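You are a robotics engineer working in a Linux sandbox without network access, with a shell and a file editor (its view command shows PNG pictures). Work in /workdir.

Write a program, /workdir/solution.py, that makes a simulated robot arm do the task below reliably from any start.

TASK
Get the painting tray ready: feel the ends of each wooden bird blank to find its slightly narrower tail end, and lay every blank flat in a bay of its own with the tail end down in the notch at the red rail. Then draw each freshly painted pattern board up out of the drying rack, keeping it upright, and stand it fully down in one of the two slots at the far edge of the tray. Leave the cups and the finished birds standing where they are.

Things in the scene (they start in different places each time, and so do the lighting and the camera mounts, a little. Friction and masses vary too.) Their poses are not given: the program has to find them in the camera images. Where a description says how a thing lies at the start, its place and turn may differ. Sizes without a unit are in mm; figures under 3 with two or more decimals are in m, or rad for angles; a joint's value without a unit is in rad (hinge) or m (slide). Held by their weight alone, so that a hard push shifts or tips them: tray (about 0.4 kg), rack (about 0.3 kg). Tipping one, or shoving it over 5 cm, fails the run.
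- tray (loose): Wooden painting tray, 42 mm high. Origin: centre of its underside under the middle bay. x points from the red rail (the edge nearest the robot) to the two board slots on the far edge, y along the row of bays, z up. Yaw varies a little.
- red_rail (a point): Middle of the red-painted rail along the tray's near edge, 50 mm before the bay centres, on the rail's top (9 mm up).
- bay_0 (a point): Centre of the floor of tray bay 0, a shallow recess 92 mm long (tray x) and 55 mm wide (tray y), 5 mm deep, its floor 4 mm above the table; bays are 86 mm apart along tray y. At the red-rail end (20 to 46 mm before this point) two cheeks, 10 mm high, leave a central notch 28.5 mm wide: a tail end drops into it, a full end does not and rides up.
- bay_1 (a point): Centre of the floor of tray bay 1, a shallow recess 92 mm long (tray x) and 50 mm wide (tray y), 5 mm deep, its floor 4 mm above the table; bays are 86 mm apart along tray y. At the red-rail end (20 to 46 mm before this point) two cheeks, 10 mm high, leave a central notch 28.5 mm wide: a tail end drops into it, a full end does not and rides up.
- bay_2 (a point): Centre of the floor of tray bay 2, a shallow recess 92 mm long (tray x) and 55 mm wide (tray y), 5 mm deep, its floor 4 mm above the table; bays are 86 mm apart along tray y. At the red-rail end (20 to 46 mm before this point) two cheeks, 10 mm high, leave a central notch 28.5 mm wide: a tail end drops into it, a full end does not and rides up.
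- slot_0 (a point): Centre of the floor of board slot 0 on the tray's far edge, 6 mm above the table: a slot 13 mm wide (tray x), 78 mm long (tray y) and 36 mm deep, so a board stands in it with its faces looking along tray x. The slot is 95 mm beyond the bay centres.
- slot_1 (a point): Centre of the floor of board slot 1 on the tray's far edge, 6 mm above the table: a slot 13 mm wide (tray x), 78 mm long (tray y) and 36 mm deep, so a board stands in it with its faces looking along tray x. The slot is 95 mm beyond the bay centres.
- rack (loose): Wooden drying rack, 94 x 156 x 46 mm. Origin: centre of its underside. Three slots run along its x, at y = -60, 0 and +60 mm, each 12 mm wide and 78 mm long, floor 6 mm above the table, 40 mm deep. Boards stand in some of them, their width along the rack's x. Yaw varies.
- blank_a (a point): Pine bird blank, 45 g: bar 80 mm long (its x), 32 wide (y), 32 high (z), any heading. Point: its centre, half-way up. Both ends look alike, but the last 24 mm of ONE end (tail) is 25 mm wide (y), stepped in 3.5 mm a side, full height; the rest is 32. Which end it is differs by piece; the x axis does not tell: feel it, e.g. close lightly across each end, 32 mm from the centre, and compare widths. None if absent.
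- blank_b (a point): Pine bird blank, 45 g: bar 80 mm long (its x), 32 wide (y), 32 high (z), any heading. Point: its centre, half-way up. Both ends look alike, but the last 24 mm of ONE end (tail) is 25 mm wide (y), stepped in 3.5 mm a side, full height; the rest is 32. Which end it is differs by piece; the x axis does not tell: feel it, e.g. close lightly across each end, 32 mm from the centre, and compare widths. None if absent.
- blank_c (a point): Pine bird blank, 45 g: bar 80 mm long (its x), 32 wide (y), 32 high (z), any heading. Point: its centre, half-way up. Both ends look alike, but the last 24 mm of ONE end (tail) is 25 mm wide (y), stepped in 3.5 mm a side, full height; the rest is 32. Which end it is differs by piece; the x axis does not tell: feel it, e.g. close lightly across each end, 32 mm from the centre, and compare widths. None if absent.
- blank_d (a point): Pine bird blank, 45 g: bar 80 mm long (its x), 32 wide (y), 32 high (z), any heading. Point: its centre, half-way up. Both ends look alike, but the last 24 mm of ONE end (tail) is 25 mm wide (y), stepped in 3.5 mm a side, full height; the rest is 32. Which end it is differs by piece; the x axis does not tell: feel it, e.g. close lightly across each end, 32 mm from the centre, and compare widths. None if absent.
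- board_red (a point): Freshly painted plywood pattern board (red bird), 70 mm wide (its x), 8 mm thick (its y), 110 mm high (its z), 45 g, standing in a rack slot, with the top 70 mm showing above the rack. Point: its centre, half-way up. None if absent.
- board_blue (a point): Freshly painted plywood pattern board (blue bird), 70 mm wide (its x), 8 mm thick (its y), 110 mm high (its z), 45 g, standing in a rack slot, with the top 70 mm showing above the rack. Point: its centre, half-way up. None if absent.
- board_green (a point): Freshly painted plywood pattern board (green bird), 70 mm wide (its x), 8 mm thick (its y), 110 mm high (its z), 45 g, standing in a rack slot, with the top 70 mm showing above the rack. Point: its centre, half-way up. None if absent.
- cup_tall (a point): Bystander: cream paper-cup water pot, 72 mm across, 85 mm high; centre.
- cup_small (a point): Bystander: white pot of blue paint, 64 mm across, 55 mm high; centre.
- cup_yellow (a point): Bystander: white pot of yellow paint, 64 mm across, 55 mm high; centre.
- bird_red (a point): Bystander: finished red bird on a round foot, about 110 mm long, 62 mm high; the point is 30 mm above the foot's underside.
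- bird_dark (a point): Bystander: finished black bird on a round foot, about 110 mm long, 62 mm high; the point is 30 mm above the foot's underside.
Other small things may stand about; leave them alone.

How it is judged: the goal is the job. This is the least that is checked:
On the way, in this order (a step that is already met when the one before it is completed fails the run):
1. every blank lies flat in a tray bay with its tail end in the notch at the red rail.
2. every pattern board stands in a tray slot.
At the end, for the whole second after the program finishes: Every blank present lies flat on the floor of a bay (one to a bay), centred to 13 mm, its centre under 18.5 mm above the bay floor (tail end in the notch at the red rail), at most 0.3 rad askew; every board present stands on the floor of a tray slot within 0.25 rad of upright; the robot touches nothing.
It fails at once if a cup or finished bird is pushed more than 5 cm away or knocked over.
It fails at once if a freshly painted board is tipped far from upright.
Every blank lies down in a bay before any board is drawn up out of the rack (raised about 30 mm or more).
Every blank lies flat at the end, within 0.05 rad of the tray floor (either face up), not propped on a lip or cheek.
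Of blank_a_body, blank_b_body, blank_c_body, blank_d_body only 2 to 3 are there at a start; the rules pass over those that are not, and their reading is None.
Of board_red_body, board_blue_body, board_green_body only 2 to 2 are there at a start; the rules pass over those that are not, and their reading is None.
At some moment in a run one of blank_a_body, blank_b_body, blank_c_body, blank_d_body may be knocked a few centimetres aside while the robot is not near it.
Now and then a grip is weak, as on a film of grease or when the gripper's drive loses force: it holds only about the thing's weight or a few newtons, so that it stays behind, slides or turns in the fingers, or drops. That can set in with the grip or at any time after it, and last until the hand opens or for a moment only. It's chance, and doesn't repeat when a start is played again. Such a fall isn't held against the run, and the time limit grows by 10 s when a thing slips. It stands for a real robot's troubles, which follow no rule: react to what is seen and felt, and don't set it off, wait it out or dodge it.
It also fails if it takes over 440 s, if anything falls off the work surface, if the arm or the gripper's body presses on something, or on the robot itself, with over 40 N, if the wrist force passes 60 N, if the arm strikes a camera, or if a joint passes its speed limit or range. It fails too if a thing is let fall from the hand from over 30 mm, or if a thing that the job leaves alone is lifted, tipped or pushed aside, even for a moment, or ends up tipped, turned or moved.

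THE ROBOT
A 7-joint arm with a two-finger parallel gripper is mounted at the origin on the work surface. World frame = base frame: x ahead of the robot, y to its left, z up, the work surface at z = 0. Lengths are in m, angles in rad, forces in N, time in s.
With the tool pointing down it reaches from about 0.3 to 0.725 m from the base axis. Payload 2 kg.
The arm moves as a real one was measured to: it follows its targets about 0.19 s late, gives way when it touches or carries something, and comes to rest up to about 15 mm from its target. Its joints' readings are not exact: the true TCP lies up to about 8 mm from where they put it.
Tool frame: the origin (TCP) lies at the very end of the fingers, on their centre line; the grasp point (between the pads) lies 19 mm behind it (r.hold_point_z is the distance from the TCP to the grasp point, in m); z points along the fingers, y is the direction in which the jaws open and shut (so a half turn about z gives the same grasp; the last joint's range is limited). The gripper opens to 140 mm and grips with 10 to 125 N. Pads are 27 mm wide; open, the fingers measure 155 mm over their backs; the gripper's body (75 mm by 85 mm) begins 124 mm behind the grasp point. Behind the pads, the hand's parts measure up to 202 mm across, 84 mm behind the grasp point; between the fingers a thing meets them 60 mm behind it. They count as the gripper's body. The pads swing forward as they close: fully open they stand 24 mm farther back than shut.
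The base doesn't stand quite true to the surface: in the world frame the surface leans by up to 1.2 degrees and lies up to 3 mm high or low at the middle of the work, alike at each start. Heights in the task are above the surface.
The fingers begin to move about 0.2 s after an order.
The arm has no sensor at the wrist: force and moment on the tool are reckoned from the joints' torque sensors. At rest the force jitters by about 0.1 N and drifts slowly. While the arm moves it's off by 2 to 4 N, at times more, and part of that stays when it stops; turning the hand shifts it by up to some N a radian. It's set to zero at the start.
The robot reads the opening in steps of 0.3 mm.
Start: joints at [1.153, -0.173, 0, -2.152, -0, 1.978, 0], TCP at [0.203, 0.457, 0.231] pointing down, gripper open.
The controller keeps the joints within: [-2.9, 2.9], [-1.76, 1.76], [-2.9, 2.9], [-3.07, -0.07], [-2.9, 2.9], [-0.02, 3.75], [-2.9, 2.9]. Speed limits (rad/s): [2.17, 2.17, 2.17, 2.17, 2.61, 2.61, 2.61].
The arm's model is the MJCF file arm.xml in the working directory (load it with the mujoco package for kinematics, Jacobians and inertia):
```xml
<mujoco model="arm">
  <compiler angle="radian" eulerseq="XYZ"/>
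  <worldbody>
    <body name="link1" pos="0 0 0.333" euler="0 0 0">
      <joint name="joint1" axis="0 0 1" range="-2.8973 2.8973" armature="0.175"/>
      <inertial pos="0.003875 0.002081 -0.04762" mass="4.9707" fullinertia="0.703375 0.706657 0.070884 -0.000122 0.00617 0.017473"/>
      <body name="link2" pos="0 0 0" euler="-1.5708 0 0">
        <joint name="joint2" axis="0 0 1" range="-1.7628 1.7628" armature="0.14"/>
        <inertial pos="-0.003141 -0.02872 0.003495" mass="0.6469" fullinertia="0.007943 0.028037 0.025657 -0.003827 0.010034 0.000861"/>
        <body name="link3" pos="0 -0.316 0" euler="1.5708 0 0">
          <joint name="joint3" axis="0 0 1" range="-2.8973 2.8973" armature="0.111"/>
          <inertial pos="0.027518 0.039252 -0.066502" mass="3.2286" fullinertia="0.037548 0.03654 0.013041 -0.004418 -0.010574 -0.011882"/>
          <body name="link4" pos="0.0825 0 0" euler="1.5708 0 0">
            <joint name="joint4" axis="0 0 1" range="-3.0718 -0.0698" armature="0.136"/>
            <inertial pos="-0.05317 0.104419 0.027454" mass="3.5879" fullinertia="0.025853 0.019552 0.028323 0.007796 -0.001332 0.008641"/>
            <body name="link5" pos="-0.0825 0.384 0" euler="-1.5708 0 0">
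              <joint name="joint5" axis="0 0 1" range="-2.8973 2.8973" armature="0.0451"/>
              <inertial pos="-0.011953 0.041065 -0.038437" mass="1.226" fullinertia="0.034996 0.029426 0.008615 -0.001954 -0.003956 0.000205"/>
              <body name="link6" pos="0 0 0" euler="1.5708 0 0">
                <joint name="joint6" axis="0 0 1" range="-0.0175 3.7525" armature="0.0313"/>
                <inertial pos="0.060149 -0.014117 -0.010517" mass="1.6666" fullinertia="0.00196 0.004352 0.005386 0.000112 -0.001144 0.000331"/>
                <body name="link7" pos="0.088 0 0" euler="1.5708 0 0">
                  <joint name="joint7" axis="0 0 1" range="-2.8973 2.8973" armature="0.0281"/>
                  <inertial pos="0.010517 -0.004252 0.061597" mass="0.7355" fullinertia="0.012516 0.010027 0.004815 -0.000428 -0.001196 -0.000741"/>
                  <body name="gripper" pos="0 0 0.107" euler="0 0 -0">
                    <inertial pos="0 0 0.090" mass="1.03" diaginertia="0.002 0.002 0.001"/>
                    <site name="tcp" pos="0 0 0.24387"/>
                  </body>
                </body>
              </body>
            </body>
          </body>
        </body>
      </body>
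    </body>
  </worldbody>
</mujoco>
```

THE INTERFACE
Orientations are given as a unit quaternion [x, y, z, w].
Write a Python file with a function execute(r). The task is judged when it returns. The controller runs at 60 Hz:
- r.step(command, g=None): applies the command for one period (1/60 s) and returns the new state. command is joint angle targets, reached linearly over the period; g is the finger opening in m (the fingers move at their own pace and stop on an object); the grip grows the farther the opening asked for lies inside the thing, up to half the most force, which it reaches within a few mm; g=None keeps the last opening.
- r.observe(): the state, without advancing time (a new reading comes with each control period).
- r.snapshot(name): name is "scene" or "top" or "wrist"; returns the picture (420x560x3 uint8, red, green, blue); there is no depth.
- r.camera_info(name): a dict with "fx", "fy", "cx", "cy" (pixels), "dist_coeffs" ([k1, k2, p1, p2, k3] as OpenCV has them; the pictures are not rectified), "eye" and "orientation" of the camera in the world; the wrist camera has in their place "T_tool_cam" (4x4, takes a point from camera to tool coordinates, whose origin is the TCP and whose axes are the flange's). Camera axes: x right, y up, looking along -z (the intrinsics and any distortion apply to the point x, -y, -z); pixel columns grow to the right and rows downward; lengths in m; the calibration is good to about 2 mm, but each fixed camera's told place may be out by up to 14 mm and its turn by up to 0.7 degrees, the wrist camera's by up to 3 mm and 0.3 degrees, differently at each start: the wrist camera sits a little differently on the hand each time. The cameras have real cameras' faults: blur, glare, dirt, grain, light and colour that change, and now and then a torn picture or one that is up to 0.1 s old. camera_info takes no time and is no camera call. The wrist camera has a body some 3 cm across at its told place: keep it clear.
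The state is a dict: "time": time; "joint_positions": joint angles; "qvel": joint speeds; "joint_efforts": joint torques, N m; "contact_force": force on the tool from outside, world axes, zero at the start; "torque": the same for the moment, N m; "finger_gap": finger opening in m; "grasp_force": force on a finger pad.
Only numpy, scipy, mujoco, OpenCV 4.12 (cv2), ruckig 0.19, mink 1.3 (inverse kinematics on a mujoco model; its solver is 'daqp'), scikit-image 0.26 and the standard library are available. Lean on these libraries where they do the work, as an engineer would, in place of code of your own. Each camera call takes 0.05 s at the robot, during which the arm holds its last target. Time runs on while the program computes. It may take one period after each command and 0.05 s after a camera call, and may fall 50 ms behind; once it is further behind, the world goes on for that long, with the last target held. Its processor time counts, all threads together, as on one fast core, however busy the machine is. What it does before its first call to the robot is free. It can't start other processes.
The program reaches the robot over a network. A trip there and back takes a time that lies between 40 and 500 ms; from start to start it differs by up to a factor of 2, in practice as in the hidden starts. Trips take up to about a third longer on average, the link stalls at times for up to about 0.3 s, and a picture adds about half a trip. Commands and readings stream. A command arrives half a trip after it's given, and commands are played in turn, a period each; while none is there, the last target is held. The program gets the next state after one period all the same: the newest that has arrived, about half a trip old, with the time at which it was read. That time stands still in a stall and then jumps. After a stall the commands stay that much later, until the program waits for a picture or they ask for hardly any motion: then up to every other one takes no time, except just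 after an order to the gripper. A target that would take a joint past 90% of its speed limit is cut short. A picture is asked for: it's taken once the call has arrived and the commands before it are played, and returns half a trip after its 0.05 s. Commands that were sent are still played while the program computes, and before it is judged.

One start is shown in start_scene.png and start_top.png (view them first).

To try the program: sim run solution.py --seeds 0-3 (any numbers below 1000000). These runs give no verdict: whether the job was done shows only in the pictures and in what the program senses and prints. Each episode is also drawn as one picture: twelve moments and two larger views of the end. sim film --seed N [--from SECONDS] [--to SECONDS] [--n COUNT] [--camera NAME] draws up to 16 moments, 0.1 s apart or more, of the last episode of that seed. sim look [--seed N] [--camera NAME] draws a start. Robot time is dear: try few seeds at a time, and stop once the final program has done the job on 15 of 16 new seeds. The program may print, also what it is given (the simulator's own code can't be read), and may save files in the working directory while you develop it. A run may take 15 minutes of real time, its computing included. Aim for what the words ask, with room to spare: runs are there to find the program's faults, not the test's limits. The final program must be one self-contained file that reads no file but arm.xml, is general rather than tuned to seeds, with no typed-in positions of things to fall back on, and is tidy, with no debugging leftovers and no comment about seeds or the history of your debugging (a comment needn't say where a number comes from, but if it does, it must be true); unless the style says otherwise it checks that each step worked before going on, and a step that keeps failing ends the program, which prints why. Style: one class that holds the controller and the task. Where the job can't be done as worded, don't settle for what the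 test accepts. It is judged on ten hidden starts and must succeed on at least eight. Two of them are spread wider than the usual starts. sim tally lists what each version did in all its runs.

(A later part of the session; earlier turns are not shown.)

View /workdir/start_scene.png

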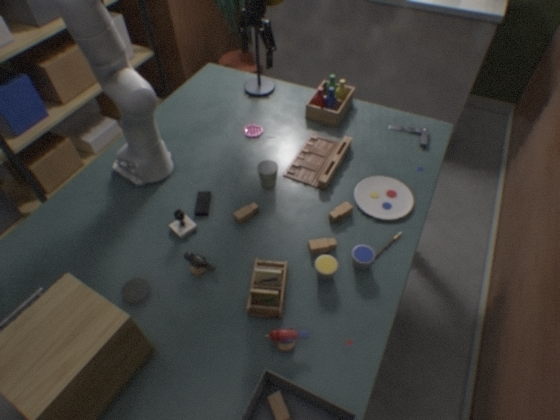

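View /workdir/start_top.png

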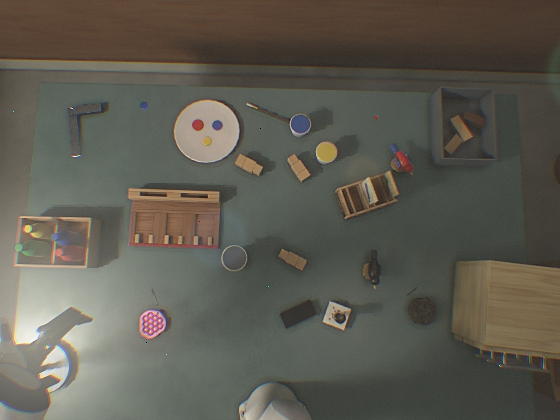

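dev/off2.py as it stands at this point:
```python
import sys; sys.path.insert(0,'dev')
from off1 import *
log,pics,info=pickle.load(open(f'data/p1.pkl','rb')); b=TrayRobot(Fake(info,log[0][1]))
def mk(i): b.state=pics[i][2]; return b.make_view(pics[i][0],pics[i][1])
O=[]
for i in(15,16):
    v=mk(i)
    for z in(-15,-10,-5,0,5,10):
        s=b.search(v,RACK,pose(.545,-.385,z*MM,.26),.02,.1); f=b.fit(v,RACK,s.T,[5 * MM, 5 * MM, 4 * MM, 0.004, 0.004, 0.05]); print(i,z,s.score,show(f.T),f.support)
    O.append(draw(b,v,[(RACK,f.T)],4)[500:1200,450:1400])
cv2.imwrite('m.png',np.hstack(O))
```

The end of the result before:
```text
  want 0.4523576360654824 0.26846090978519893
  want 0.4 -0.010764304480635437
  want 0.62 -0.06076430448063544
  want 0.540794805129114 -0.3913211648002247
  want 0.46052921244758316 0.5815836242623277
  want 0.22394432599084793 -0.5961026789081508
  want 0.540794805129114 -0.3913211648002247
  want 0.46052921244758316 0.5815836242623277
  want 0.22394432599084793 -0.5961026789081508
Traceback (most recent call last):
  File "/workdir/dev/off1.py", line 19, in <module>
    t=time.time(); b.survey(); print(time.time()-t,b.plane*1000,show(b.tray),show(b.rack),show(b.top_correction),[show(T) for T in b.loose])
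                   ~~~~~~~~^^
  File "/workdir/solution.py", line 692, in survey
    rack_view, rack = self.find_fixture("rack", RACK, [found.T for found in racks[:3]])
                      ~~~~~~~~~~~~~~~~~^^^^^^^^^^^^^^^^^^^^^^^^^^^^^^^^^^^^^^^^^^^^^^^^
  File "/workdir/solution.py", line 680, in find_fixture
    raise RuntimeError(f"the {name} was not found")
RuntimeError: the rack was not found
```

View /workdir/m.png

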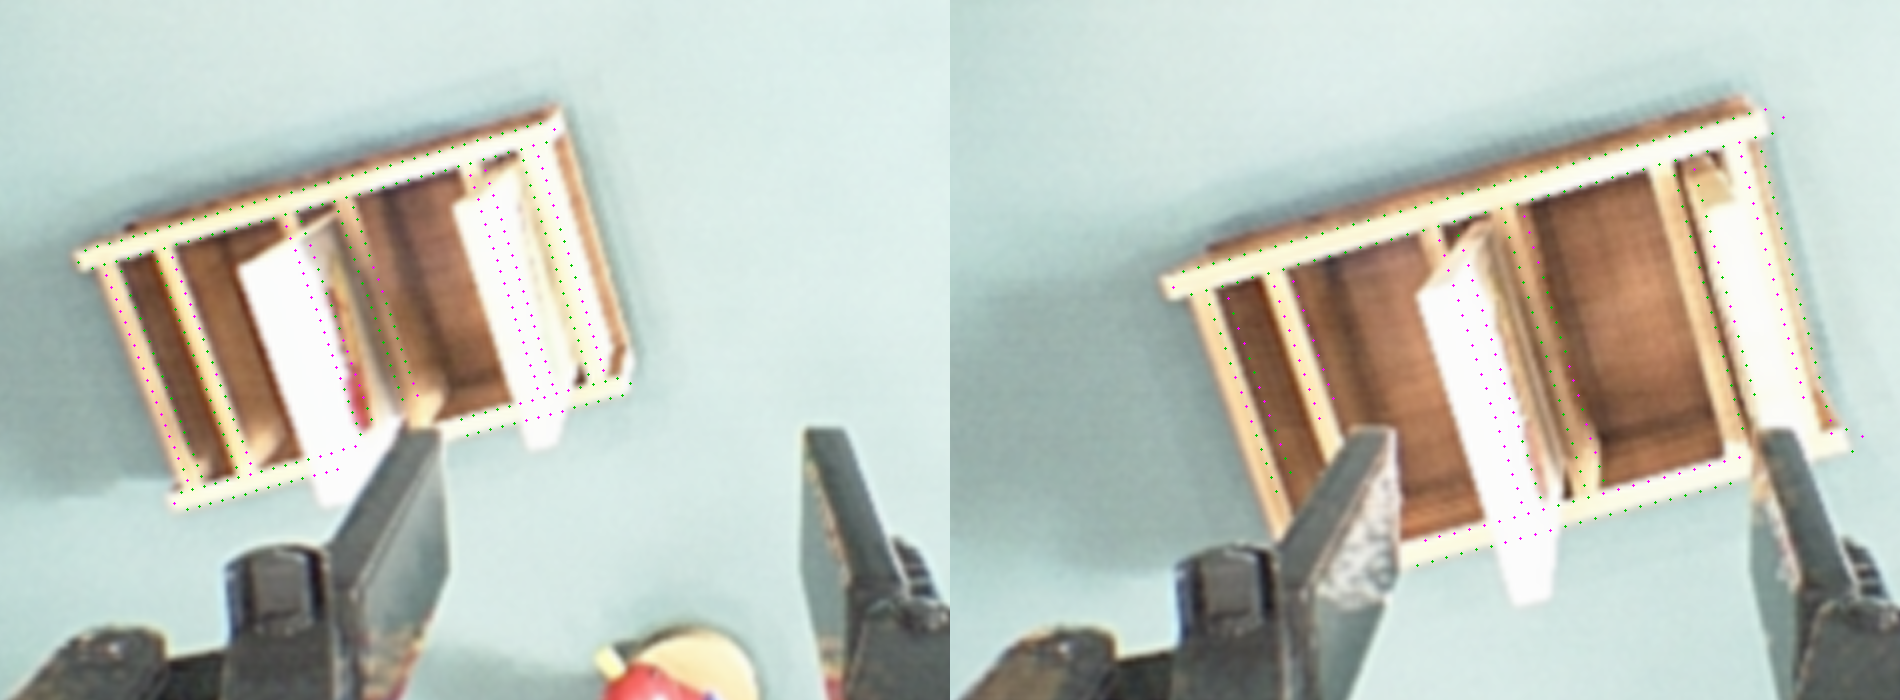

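```bash
cd /workdir; python dev/off2.py
```

View /workdir/m.png

```text
15 -15 0.1992750977809228 [ 545.16 -398.17    3.95   14.66   -0.09   -0.11] 0.45121735
15 -10 0.2597746143709197 [ 544.97 -397.9     4.7    14.68   -0.07   -0.1 ] 0.46072918
15 -5 0.31306999835491545 [ 544.77 -397.61    5.46   14.69   -0.05   -0.08] 0.46331948
15 0 0.3500748516799674 [ 544.61 -397.38    6.12   14.69   -0.04   -0.07] 0.46698922
15 5 0.4195616036896461 [ 544.43 -397.11    6.8    14.7    -0.02   -0.06] 0.4741527
15 10 0.44809921701427485 [ 544.24 -396.84    7.52   14.7    -0.01   -0.05] 0.48110437
16 -15 0.21262491292141011 [ 539.64 -379.25    1.26   14.76   -0.07   -0.02] 0.4000529
16 -10 0.2409240148207555 [ 538.94 -377.87    3.48   14.76   -0.02   -0.03] 0.3911802
16 -5 0.276860345468022 [ 538.69 -377.48    4.31   14.76    0.01   -0.02] 0.43240392
16 0 0.35492115822931336 [ 544.4  -398.03    2.43   14.7    -0.04    0.05] 0.5605768
16 5 0.3675314930176481 [ 538.41 -377.18    5.31   14.77    0.05   -0.02] 0.42666557
16 10 0.35832997937028627 [ 538.33 -377.18    5.72   14.77    0.08   -0.02] 0.41470855
```

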